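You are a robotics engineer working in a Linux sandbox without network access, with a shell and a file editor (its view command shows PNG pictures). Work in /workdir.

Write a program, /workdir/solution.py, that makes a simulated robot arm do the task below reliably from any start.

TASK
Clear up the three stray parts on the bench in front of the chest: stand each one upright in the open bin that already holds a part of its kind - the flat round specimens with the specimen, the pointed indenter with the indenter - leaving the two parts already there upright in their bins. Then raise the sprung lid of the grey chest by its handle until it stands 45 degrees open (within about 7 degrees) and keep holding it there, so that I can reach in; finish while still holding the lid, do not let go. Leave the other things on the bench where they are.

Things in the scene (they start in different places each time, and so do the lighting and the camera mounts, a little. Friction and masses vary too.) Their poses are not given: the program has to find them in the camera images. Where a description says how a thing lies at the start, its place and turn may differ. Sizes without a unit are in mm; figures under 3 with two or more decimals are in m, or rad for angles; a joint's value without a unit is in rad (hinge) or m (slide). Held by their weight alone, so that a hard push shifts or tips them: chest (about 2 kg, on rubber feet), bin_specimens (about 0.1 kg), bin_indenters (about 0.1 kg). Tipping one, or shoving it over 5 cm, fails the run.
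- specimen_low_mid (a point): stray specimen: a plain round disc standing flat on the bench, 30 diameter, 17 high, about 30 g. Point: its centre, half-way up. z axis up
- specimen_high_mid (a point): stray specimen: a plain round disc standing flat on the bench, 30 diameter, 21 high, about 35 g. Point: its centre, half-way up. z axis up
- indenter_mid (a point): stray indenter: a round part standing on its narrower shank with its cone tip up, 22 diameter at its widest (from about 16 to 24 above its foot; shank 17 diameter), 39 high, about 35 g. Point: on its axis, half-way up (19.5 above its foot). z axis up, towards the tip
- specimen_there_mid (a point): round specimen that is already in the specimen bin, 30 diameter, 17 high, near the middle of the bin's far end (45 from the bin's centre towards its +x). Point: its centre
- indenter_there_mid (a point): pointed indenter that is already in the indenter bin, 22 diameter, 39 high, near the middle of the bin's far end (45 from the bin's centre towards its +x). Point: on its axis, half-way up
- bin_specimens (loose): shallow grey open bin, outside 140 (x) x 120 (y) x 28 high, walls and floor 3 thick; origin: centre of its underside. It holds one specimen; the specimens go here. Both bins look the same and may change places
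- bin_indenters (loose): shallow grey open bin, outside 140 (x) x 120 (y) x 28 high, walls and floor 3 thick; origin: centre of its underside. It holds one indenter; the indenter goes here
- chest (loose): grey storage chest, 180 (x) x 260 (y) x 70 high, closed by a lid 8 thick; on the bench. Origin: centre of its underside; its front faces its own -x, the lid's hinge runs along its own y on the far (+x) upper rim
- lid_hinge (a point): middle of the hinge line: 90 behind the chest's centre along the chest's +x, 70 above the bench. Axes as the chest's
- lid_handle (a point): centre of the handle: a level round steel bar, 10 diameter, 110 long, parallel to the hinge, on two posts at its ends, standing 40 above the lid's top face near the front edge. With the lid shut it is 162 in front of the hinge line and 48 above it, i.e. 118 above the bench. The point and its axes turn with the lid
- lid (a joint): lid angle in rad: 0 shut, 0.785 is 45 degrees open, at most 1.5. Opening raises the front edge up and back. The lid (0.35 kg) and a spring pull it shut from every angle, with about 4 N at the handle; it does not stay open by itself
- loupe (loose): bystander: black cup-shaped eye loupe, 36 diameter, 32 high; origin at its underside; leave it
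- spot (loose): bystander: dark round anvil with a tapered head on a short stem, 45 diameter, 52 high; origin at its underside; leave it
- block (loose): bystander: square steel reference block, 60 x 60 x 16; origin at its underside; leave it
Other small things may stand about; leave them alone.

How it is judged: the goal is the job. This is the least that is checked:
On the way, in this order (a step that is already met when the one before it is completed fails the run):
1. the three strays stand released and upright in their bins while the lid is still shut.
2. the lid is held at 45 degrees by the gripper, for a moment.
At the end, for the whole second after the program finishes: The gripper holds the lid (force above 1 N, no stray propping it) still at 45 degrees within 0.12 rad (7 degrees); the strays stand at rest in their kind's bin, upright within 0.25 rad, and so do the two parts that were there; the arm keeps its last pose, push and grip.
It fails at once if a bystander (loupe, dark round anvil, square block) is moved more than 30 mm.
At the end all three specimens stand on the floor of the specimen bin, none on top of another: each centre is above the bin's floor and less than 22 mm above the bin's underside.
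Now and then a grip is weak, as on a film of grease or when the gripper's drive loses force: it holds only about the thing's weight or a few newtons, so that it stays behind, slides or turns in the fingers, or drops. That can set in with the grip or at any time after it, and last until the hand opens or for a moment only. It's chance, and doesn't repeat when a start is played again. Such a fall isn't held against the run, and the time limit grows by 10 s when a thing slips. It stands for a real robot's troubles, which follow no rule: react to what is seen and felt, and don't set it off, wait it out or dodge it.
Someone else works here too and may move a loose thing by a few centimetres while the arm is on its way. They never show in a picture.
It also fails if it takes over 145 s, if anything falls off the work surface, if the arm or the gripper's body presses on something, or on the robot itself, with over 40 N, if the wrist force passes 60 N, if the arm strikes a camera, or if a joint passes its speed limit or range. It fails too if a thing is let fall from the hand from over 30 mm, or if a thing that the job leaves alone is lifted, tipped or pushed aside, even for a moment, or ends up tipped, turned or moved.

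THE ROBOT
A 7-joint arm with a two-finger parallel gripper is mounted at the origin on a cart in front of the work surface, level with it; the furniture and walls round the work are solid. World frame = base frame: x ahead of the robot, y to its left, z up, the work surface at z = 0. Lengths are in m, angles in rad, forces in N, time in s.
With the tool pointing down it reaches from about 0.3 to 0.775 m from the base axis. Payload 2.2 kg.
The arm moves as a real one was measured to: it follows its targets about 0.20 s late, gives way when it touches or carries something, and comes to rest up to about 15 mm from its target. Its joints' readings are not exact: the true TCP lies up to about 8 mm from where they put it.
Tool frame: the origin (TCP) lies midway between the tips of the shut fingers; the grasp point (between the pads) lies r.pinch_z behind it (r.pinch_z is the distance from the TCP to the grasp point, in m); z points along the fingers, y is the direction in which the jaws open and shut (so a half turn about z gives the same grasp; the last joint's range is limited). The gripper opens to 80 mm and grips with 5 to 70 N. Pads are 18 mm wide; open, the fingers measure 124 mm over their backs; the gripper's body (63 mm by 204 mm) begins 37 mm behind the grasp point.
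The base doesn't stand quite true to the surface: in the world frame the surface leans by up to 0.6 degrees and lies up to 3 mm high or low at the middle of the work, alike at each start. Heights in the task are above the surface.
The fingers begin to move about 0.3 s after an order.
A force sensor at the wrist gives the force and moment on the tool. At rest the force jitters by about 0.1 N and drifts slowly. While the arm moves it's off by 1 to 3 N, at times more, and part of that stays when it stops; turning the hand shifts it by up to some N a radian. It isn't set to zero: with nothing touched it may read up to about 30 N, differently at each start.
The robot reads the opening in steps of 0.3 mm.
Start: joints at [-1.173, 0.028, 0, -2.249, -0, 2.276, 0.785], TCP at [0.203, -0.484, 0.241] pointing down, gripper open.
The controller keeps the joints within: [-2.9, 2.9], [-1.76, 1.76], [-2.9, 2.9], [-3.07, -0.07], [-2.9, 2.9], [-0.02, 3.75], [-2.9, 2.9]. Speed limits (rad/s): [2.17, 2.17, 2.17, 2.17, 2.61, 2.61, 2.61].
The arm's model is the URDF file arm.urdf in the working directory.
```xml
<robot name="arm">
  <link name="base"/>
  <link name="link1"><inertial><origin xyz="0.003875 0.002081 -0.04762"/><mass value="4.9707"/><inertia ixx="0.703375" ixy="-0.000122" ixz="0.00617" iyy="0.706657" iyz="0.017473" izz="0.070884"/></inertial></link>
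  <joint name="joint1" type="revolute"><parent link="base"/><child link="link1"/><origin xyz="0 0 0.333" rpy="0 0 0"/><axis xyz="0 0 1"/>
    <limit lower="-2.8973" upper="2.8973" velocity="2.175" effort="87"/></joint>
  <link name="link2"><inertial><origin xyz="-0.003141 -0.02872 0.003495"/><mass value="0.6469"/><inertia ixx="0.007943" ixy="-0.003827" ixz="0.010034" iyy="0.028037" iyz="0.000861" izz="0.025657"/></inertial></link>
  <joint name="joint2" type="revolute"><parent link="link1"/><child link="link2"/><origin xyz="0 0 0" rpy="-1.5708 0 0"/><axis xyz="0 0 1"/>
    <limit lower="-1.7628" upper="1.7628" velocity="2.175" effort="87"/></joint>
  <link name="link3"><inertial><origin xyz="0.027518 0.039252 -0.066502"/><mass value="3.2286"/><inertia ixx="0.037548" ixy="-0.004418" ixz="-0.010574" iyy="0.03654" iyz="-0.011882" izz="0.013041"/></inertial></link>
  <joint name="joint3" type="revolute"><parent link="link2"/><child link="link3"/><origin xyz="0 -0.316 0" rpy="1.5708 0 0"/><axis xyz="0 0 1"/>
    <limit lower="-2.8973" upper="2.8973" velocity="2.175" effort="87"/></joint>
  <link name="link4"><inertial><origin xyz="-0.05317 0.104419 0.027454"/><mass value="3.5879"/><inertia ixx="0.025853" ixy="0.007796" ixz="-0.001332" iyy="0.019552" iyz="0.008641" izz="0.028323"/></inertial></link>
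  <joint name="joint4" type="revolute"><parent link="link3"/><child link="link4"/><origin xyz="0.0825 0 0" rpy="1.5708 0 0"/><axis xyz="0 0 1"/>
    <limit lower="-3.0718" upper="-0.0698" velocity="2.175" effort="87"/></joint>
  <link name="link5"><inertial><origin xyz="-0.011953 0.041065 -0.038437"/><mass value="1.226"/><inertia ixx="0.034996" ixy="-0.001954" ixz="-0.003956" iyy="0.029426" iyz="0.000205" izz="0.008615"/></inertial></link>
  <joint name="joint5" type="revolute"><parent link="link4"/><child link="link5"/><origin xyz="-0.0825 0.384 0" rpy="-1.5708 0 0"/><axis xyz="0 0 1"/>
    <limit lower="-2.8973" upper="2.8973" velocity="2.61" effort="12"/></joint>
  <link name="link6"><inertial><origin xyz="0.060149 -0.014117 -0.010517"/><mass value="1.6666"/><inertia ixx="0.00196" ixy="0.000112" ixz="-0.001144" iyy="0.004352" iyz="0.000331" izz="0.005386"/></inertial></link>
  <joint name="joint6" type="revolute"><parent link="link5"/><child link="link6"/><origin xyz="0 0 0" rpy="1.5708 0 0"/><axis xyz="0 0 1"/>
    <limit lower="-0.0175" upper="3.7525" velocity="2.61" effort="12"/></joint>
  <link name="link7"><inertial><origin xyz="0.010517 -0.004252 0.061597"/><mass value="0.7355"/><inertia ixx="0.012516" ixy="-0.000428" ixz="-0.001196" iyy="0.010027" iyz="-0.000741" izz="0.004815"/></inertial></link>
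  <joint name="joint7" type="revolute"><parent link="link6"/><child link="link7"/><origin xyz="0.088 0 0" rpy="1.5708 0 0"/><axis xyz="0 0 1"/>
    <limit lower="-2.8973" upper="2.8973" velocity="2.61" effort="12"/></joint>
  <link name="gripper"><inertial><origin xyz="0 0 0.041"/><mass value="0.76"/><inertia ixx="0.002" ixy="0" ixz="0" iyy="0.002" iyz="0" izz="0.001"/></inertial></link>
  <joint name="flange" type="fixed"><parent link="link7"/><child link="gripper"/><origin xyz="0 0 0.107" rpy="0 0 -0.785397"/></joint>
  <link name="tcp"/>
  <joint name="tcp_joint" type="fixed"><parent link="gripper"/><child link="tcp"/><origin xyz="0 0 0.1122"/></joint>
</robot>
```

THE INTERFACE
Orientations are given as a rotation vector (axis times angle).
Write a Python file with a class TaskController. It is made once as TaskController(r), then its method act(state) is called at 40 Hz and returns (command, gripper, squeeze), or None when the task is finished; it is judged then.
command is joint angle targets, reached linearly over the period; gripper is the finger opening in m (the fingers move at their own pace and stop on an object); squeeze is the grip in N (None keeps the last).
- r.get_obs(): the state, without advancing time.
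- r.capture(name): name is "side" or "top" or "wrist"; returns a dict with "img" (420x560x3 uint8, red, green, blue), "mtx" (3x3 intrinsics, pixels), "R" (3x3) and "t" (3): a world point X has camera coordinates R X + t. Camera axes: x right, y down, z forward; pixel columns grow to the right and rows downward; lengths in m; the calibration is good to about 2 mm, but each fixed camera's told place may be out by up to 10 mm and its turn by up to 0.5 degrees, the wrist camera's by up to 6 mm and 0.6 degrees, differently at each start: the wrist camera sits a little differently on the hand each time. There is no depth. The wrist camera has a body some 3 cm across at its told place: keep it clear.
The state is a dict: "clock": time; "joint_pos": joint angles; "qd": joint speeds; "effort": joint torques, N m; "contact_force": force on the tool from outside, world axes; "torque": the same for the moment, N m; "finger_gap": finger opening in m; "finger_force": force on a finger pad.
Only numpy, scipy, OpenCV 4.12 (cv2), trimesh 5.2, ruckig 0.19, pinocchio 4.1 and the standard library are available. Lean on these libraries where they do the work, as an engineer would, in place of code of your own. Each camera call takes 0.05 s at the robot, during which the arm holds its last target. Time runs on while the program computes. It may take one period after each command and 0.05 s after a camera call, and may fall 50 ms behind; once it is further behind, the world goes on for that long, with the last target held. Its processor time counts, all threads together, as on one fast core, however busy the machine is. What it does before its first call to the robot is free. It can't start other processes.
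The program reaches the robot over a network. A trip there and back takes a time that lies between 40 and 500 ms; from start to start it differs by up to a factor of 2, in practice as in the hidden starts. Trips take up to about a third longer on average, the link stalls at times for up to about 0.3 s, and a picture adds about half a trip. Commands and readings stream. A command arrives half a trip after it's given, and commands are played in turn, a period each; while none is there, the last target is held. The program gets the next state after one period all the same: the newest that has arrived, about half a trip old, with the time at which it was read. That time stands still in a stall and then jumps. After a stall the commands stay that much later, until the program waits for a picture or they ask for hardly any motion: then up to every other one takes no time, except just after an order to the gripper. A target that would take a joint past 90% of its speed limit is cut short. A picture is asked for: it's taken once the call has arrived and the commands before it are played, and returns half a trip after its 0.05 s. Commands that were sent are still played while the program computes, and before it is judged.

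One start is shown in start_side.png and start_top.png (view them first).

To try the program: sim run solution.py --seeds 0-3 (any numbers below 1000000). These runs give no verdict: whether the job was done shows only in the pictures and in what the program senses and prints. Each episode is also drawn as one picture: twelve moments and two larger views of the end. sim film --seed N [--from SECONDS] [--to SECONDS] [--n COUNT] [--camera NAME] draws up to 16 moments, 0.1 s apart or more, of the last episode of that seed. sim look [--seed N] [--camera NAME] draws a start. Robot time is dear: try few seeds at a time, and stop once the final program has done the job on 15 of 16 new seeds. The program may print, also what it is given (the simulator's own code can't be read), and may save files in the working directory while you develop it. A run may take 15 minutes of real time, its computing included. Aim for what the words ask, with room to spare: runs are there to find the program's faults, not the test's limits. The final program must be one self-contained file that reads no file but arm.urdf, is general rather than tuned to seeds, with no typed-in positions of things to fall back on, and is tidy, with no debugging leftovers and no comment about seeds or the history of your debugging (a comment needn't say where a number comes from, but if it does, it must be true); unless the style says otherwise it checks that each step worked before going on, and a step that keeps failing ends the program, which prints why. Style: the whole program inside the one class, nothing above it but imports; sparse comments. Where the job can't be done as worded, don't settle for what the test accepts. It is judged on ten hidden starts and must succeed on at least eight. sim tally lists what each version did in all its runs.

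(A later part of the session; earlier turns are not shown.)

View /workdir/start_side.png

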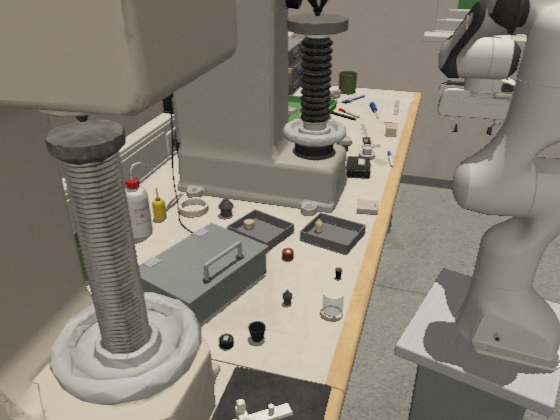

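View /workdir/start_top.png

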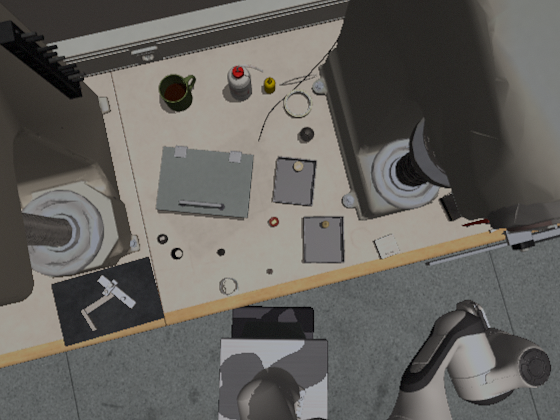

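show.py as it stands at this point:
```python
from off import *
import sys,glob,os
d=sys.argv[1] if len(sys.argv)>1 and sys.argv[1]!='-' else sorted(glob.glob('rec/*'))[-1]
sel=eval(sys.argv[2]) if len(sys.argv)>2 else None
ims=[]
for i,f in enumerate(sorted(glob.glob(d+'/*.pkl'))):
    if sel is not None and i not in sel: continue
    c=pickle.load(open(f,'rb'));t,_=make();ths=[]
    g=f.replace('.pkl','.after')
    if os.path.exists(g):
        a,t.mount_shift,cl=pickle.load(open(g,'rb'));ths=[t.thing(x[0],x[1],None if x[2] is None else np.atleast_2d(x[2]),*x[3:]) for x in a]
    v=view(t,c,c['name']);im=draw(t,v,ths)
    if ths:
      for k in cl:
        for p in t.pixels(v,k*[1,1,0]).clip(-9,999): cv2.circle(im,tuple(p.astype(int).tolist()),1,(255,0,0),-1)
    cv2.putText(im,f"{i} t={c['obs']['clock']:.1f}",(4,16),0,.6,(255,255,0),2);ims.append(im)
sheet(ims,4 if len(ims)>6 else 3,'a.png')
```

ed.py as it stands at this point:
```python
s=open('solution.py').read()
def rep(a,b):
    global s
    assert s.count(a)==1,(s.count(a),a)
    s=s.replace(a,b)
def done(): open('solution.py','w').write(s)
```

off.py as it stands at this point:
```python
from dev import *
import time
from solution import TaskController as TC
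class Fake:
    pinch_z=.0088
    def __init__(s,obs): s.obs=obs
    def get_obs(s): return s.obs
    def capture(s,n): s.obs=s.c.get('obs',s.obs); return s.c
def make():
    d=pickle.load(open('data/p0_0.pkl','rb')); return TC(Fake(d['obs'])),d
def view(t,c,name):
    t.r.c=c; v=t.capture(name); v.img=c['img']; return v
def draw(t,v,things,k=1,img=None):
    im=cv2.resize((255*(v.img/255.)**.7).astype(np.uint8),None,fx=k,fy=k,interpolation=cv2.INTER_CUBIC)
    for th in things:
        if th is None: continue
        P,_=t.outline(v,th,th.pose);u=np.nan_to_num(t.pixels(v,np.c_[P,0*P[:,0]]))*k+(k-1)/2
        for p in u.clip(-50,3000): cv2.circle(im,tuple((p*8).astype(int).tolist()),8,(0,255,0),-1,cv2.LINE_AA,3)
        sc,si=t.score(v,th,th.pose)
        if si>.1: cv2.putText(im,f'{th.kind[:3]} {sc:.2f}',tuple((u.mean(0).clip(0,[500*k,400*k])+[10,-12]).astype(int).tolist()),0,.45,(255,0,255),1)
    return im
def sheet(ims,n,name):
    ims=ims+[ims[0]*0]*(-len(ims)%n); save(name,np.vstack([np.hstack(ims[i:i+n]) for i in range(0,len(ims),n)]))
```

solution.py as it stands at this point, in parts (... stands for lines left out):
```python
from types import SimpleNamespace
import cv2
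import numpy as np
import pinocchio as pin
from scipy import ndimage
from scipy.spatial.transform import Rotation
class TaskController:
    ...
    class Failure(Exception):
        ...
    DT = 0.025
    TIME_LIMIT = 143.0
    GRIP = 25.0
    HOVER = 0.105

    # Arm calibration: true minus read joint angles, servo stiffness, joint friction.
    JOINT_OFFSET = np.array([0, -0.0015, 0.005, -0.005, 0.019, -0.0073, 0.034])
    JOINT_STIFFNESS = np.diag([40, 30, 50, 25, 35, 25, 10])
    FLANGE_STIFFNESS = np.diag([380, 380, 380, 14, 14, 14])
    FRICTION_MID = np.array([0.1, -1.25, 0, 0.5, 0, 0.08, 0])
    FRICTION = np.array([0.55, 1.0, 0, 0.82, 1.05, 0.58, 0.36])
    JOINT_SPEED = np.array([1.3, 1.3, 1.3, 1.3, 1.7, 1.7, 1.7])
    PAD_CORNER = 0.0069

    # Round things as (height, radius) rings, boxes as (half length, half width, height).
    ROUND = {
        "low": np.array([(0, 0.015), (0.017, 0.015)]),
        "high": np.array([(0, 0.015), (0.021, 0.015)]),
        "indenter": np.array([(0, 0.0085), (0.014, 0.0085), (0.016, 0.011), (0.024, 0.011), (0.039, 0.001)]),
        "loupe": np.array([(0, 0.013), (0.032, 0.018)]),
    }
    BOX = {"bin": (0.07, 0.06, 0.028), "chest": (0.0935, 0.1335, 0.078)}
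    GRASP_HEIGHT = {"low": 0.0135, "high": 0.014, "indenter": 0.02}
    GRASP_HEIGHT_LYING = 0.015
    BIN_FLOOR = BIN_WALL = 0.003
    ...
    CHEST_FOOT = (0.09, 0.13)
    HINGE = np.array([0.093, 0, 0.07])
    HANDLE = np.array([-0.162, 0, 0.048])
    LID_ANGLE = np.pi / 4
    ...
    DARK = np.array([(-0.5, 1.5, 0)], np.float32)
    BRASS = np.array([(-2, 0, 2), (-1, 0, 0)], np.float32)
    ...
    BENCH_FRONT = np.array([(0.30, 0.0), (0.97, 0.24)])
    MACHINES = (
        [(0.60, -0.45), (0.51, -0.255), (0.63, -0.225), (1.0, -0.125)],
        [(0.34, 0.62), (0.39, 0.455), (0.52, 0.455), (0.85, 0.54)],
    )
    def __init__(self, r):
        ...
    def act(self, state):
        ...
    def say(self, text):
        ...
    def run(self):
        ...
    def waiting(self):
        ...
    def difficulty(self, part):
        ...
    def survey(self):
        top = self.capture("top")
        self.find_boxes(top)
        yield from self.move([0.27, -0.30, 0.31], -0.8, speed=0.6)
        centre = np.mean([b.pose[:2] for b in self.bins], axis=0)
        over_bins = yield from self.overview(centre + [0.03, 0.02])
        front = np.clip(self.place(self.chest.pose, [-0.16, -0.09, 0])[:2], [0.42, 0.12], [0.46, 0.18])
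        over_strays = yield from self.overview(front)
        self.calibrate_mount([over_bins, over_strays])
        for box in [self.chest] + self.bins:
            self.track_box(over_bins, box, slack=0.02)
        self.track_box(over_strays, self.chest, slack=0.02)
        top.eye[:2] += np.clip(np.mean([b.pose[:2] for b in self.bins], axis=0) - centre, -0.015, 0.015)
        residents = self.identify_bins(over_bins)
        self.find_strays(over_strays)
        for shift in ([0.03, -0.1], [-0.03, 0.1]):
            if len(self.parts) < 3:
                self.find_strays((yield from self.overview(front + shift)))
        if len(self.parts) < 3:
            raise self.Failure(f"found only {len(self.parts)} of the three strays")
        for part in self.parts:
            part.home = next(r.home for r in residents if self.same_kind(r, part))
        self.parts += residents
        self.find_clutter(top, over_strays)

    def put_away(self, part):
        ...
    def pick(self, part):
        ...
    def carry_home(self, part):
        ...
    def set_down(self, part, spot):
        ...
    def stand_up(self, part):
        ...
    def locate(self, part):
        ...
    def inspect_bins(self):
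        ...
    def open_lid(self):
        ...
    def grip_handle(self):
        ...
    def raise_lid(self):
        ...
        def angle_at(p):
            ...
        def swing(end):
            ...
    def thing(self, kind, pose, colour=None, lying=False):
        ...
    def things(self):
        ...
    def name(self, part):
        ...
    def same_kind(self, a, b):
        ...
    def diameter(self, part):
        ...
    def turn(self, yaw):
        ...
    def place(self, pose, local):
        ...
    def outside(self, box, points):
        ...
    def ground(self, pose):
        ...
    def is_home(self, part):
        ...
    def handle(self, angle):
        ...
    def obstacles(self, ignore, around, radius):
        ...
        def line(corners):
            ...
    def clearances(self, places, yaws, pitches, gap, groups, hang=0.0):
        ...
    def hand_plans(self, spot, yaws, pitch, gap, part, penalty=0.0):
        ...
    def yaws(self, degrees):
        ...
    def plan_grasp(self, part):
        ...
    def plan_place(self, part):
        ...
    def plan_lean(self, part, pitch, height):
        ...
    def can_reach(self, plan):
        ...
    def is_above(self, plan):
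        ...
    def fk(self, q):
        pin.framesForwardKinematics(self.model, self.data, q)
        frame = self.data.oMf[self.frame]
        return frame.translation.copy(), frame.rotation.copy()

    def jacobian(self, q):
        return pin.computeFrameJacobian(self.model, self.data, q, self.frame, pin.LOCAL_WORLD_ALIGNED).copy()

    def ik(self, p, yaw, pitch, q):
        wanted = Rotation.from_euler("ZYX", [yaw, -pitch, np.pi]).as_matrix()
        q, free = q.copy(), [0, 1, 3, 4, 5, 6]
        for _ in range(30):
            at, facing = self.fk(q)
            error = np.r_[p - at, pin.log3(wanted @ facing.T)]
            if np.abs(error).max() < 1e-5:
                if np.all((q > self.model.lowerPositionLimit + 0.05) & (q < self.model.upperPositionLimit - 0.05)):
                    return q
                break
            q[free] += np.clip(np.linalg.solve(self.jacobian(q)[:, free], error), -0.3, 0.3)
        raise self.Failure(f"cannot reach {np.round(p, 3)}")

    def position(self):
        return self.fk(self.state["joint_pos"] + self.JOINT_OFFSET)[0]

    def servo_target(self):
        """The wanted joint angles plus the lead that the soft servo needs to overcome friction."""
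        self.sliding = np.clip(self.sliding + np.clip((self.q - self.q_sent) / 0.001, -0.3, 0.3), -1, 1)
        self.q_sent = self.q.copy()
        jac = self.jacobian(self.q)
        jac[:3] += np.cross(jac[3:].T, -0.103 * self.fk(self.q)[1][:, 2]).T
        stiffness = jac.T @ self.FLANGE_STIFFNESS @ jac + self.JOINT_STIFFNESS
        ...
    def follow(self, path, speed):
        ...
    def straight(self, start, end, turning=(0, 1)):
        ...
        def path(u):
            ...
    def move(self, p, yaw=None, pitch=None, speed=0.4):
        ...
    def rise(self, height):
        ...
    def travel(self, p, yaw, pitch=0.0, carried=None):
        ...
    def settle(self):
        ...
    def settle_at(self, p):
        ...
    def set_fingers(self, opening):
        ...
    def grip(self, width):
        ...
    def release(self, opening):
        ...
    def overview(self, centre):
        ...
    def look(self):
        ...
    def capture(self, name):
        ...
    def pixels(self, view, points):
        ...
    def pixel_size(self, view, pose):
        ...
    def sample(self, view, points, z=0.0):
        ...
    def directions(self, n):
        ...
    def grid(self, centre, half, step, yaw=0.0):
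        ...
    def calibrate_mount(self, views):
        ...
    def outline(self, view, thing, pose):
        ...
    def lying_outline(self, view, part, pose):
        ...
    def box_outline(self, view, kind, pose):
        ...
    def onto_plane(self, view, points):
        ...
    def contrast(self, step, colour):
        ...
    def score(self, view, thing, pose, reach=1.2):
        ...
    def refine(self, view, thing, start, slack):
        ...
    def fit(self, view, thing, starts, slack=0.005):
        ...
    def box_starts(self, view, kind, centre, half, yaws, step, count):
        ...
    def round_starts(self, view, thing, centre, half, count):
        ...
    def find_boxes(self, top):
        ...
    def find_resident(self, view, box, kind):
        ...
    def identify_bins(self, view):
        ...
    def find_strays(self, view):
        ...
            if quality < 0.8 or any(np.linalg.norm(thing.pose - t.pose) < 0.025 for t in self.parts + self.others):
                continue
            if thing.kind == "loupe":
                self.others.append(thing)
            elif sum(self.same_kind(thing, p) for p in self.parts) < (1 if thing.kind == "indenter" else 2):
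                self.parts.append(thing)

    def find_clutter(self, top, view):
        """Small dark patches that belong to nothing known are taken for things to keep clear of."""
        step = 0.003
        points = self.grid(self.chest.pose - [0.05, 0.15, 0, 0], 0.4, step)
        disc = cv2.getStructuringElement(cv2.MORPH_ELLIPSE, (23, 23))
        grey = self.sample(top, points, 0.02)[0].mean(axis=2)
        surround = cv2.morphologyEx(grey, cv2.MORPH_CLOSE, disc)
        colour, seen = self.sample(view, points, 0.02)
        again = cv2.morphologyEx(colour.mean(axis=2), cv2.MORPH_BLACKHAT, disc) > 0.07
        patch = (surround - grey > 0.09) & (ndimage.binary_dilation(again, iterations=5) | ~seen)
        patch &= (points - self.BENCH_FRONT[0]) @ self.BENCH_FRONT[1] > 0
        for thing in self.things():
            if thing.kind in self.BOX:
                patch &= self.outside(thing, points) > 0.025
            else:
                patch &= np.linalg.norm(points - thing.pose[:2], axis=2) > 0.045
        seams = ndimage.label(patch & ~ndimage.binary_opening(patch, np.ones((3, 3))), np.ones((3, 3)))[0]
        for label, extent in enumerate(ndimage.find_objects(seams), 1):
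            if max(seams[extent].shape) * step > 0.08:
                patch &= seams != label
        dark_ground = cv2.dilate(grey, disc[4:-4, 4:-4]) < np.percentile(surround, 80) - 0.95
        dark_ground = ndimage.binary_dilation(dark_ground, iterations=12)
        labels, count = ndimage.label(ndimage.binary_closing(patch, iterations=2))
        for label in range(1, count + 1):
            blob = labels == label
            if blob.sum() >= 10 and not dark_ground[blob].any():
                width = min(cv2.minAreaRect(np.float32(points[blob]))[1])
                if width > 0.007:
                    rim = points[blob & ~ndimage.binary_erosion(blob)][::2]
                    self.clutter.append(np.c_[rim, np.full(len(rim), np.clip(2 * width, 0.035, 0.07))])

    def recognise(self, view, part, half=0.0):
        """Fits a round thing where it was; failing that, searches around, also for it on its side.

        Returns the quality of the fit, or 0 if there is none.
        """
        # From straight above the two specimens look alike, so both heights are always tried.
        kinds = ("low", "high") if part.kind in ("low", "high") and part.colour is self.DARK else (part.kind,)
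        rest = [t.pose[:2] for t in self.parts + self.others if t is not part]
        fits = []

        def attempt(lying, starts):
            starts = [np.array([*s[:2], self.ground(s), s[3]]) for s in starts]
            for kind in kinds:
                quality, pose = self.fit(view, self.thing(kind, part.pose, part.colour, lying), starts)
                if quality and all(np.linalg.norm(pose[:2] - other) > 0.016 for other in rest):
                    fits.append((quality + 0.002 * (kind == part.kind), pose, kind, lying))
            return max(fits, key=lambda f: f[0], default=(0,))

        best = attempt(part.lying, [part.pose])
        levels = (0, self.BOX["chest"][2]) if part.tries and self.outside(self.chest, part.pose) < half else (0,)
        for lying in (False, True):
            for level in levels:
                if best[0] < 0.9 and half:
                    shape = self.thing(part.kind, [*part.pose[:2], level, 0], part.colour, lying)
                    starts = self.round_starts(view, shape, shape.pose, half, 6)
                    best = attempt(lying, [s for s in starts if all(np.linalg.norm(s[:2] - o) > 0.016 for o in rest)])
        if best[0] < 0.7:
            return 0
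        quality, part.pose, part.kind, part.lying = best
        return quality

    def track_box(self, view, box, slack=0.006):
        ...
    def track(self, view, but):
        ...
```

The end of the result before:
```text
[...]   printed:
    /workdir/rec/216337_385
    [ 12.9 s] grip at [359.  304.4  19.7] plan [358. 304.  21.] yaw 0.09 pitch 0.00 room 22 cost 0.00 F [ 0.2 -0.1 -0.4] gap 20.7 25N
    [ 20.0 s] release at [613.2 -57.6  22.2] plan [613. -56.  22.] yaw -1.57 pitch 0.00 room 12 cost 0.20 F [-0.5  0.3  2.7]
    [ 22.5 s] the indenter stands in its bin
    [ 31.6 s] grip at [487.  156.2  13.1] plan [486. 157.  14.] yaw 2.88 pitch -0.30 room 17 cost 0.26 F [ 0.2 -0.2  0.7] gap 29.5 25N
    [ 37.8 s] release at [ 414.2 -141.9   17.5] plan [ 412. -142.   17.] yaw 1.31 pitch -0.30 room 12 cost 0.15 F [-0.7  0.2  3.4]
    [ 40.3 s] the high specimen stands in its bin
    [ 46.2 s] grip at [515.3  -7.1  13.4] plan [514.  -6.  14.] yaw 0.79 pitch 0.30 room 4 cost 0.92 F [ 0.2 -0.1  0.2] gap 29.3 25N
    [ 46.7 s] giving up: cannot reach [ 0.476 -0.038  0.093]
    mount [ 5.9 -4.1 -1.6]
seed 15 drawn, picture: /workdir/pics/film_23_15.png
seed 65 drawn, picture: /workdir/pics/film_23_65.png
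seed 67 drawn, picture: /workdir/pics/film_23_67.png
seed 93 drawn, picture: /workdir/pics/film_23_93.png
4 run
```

```bash
cd /workdir; sim film --seed 15 --from 31.5 --to 34 --n 4 --camera side; python3 show.py rec/216337_454; cp a.png b.png;  python3 show.py rec/216338_2066 "range(11,20)"
```

View /workdir/b.png

View /workdir/a.png

```text
picture: /workdir/pics/part_0_15.png
```

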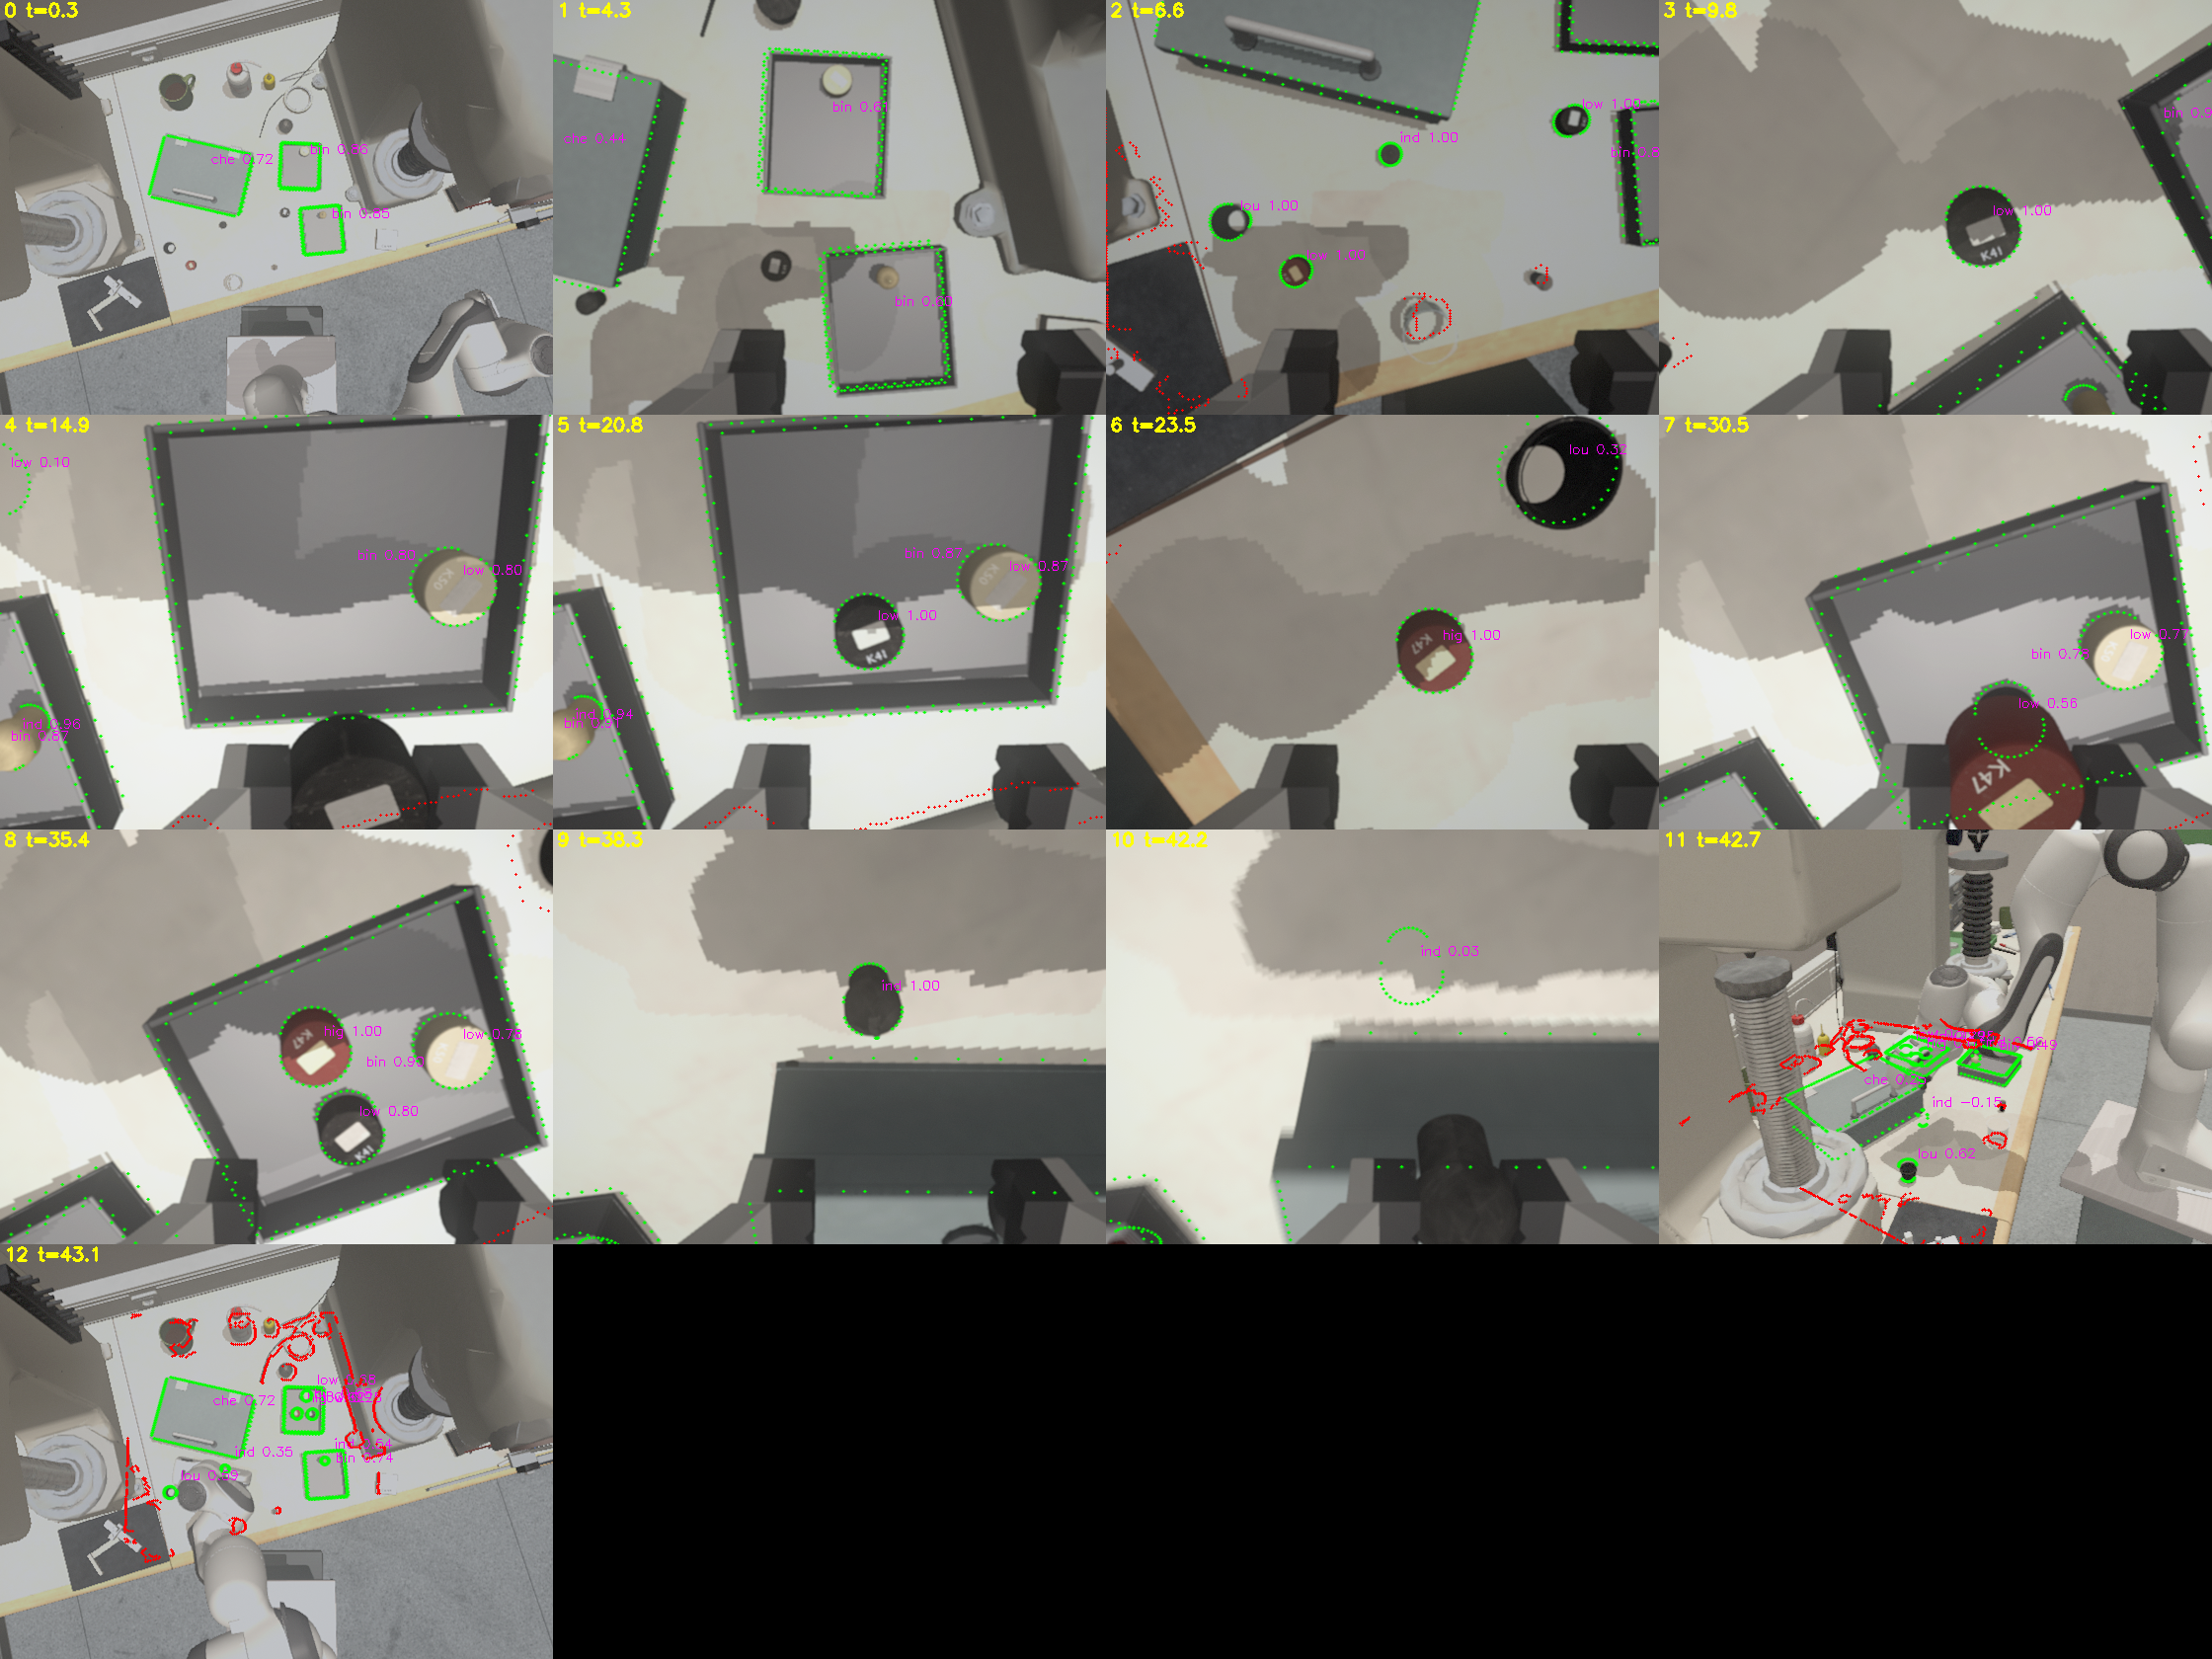

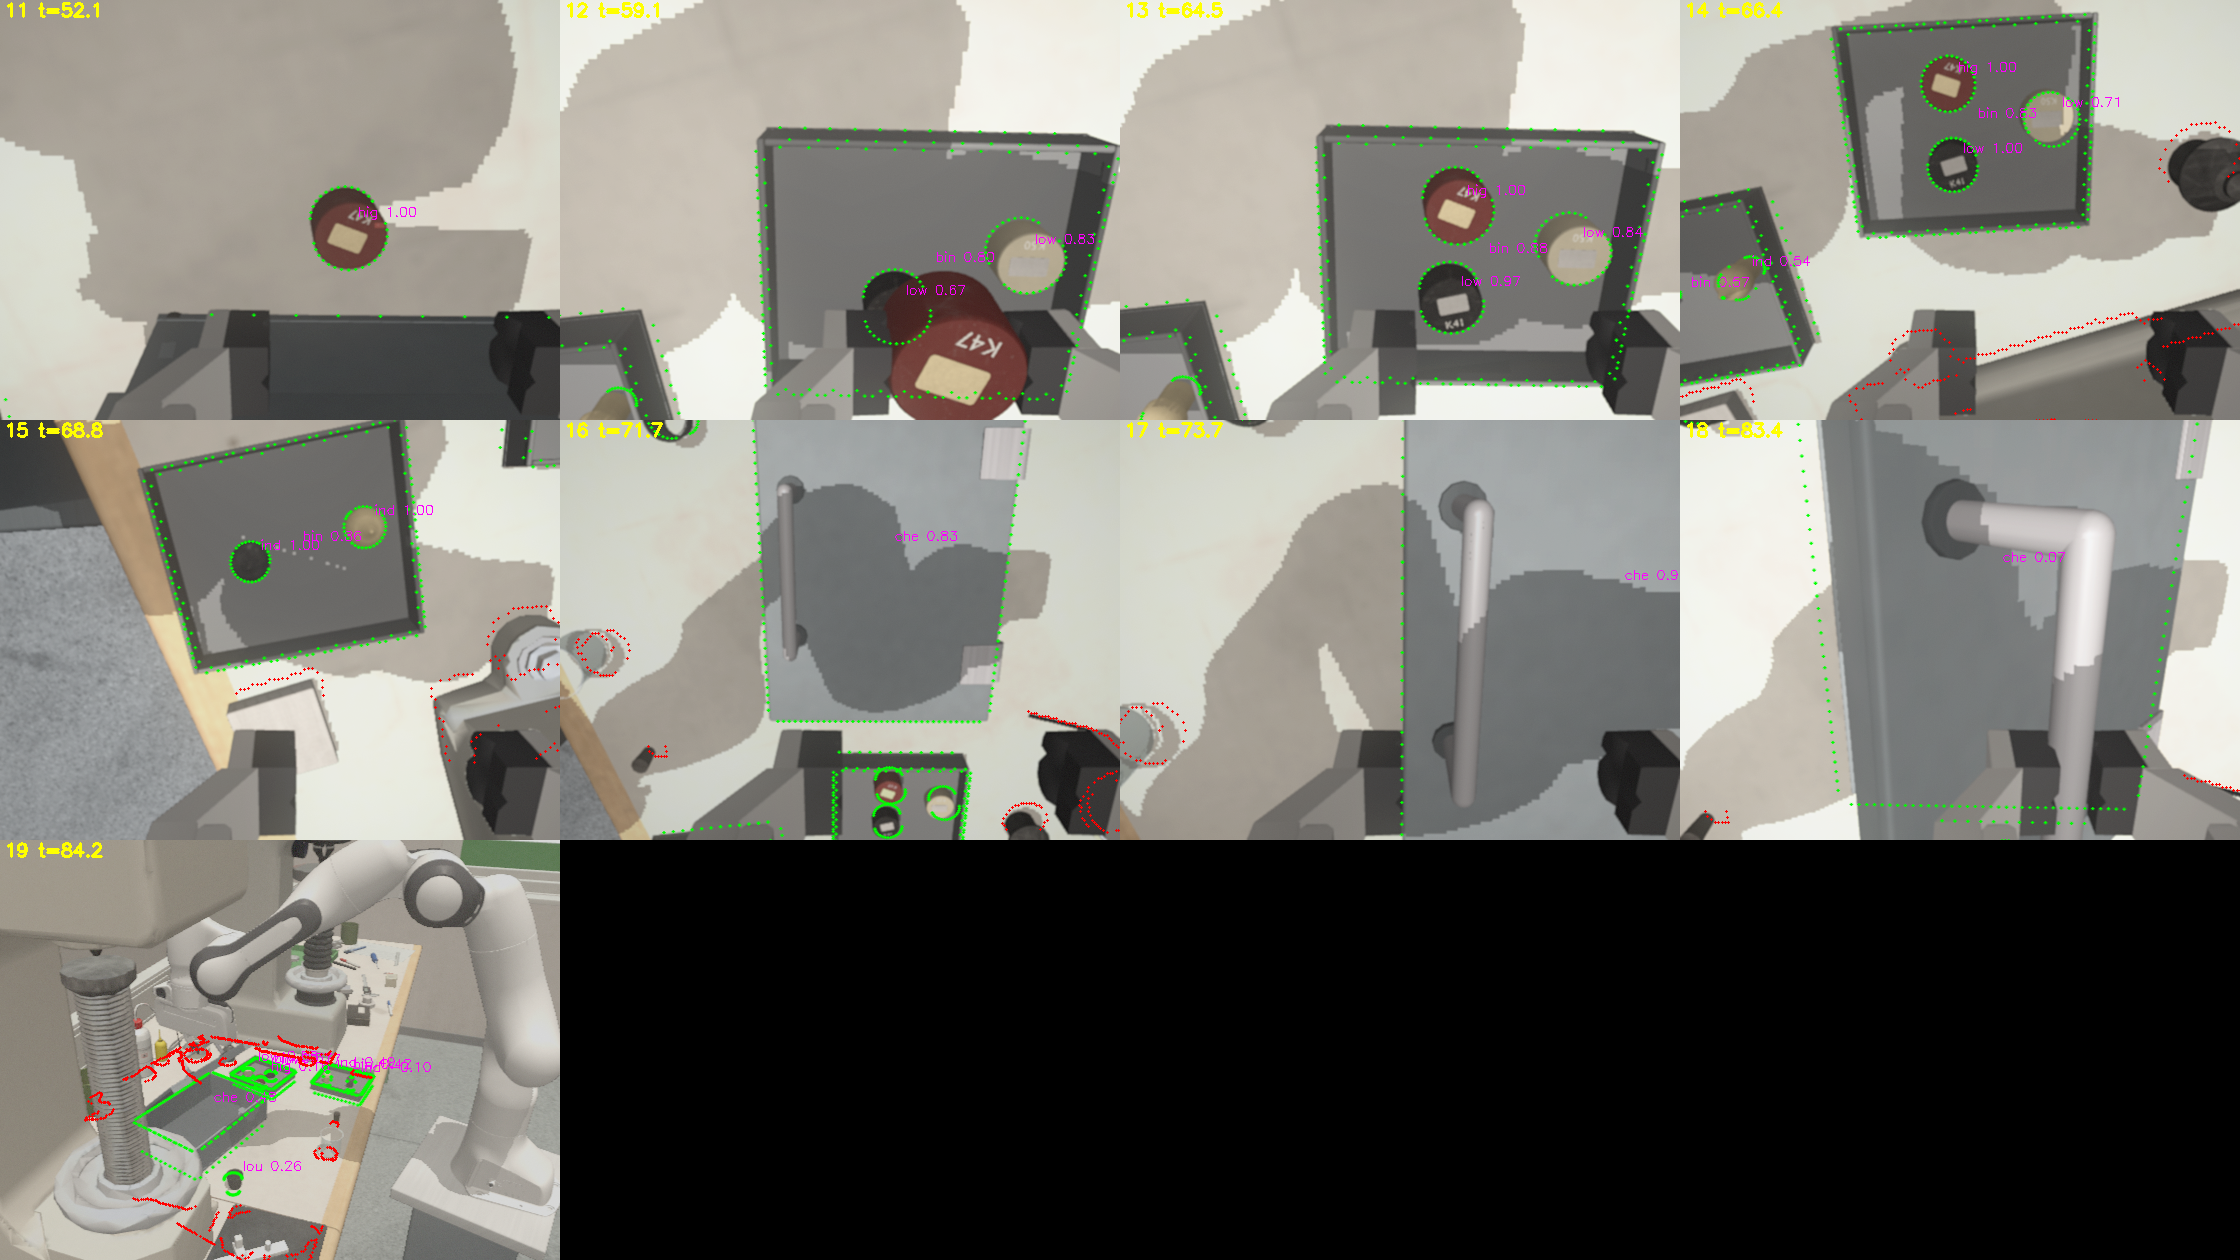

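```bash
cd /workdir; python3 - <<'E'
from ed import *
a=s.index("    def ik(self");b=s.index("    def position")
rep(s[a:b],'''    def ik(self, p, yaw, pitch, q):
        """Newton steps to the hand pose that keep joints 3 and 5 as near zero as they can."""
        wanted = Rotation.from_euler("ZYX", [yaw, -pitch, np.pi]).as_matrix()
        pull = np.array([0, 0, 2.0, 0, 1.0, 0, 0])
        for _ in range(40):
            at, facing = self.fk(q)
            jac, error = self.jacobian(q), np.r_[p - at, pin.log3(wanted @ facing.T)]
            system = np.block([[np.diag(pull + 0.3), jac.T], [jac, np.zeros((6, 6))]])
            step = np.linalg.solve(system, np.r_[-pull * q, error])[:7]
            q = q + step * min(1, 0.3 / (np.abs(step).max() + 1e-9))
            if np.abs(step).max() < 1e-4:
                break
        within = np.all((q > self.model.lowerPositionLimit + 0.05) & (q < self.model.upperPositionLimit - 0.05))
        if np.abs(error).max() > 1e-3 or not within:
            raise self.Failure(f"cannot reach {np.round(p, 3)}")
        return q

''')
rep("[0.55, 1.0, 0, 0.82","[0.55, 1.0, 0.45, 0.82")
rep('''        top.eye[:2] += np.clip(np.mean([b.pose[:2] for b in self.bins], axis=0) - centre, -0.015, 0.015)
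''','')
rep('''        self.parts += residents
        self.find_clutter(top, over_strays)
''','''        self.align(top)
        self.find_clutter(top, over_strays)
        self.parts += residents
''')
rep('''    def find_clutter(self''','''    def align(self, top):
        """Shifts the top view onto the wrist camera's findings."""
        fits = [(t, self.fit(top, t, self.round_starts(top, t, t.pose, 0.024, 1))) for t in self.parts + self.others]
        shifts = [t.pose[:2] - pose[:2] for t, (quality, pose) in fits if quality > 0.7]
        if len(shifts) > 2:
            top.eye[:2] += np.median(shifts, axis=0)

    def find_clutter(self''')
rep('''        best = attempt(part.lying, [part.pose])
''','''        # A settled disc cannot topple unnoticed, so a faint match where it stood is enough.
        enough = 0.55 if part.done and part.kind != "indenter" else 0.9
        best = attempt(part.lying, [part.pose])
''')
rep("if best[0] < 0.9 and half:","if best[0] < enough and half:")
rep("if best[0] < 0.7:\n            return 0","if best[0] < min(enough, 0.7):\n            return 0")
done()
E
cat > t8.py <<'E'
from off import *
import glob
t,d=make();rng=np.random.default_rng(0)
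def go(a,b,q):
    m=0;Q=[]
    for u in np.linspace(0,1,40):
        x=a+u*(b-a);n=t.ik(x[:3],x[3],x[4],q);Q.append(n);q=n
    return np.array(Q)
start=np.r_[t.p,t.yaw,0];mid=np.array([.45,.1,.15,.5,0]);q0=go(start,mid,t.q)[-1]
for pitch in (0,.3,-.3):
    bad=0;mx=[];t0=time.time()
    for i in range(150):
        P=[np.array([rng.uniform(.35,.55),rng.uniform(-.02,.36),.015]),np.array([rng.uniform(.39,.68),rng.uniform(-.19,.08),.017])]
        A,B=[np.r_[p,np.arctan2(p[1],p[0])+np.pi/4+rng.uniform(-2.72,2.72),pitch] for p in P];up=np.array([0,0,.09,0,0])
        try:
            q=q0;al=[]
            for a,b in ((mid,A+up),(A+up,A),(A,A+up),(A+up,B+up),(B+up,B)): Q=go(a,b,q);q=Q[-1];al.append(Q)
            al=np.vstack(al);mx.append(np.r_[abs(al).max(0),abs(np.diff(al,axis=0)).max()])
        except t.Failure as e: bad+=1;print(pitch,A,B,e,q) if bad<4 else 0
    print(pitch,bad,np.max(mx,0),(time.time()-t0)/150/200)
E
python3 t8.py
```

```text
0 0 [0.7829 0.9085 0.     2.8377 0.     3.1027 2.7184 0.1217] 0.00011006704966227214
0.3 [0.4054 0.2483 0.015  2.186  0.3   ] [ 0.5482 -0.0712  0.017  -1.9909  0.3   ] cannot reach [ 0.541 -0.055  0.107] [ 0.4019  0.23    0.0958 -2.4306  0.5189  2.5599 -1.3554]
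0.3 [ 0.3656  0.1257  0.015  -1.5328  0.3   ] [ 0.4378 -0.0874  0.017   2.3714  0.3   ] cannot reach [0.379 0.122 0.112] [ 0.2187  0.0586  0.     -2.5292 -0.      2.5878  0.5041]
0.3 [ 0.4031  0.3379  0.015  -1.1271  0.3   ] [ 0.4224  0.0177  0.017  -0.6072  0.3   ] cannot reach [0.407 0.32  0.108] [ 0.2187  0.0586  0.     -2.5292 -0.      2.5878  0.5041]
0.3 22 [1.4543 0.9704 1.3527 2.9203 2.2245 3.5457 2.8006 1.4482] 0.00017417104244232178
-0.3 [ 0.4367 -0.0082  0.015  -1.3522 -0.3   ] [ 0.4531  0.003   0.017   3.4672 -0.3   ] cannot reach [0.453 0.003 0.107] [-0.1392  0.1607  0.0639 -2.5252  0.5006  2.5365  1.6266]
-0.3 [ 0.3851  0.1781  0.015   0.1624 -0.3   ] [ 0.4539 -0.0132  0.017   3.459  -0.3   ] cannot reach [ 0.452 -0.008  0.107] [ 0.3978  0.1938  0.0134 -2.4406  0.098   2.3407  0.9558]
-0.3 [ 0.4668  0.1451  0.015   3.7494 -0.3   ] [ 0.5643  0.      0.017   1.0989 -0.3   ] cannot reach [0.467 0.145 0.105] [ 0.2187  0.0586  0.     -2.5292 -0.      2.5878  0.5041]
-0.3 5 [1.4646 1.0592 1.0633 2.9309 2.2242 3.5825 2.7986 1.3773] 0.00016558005809783936
```

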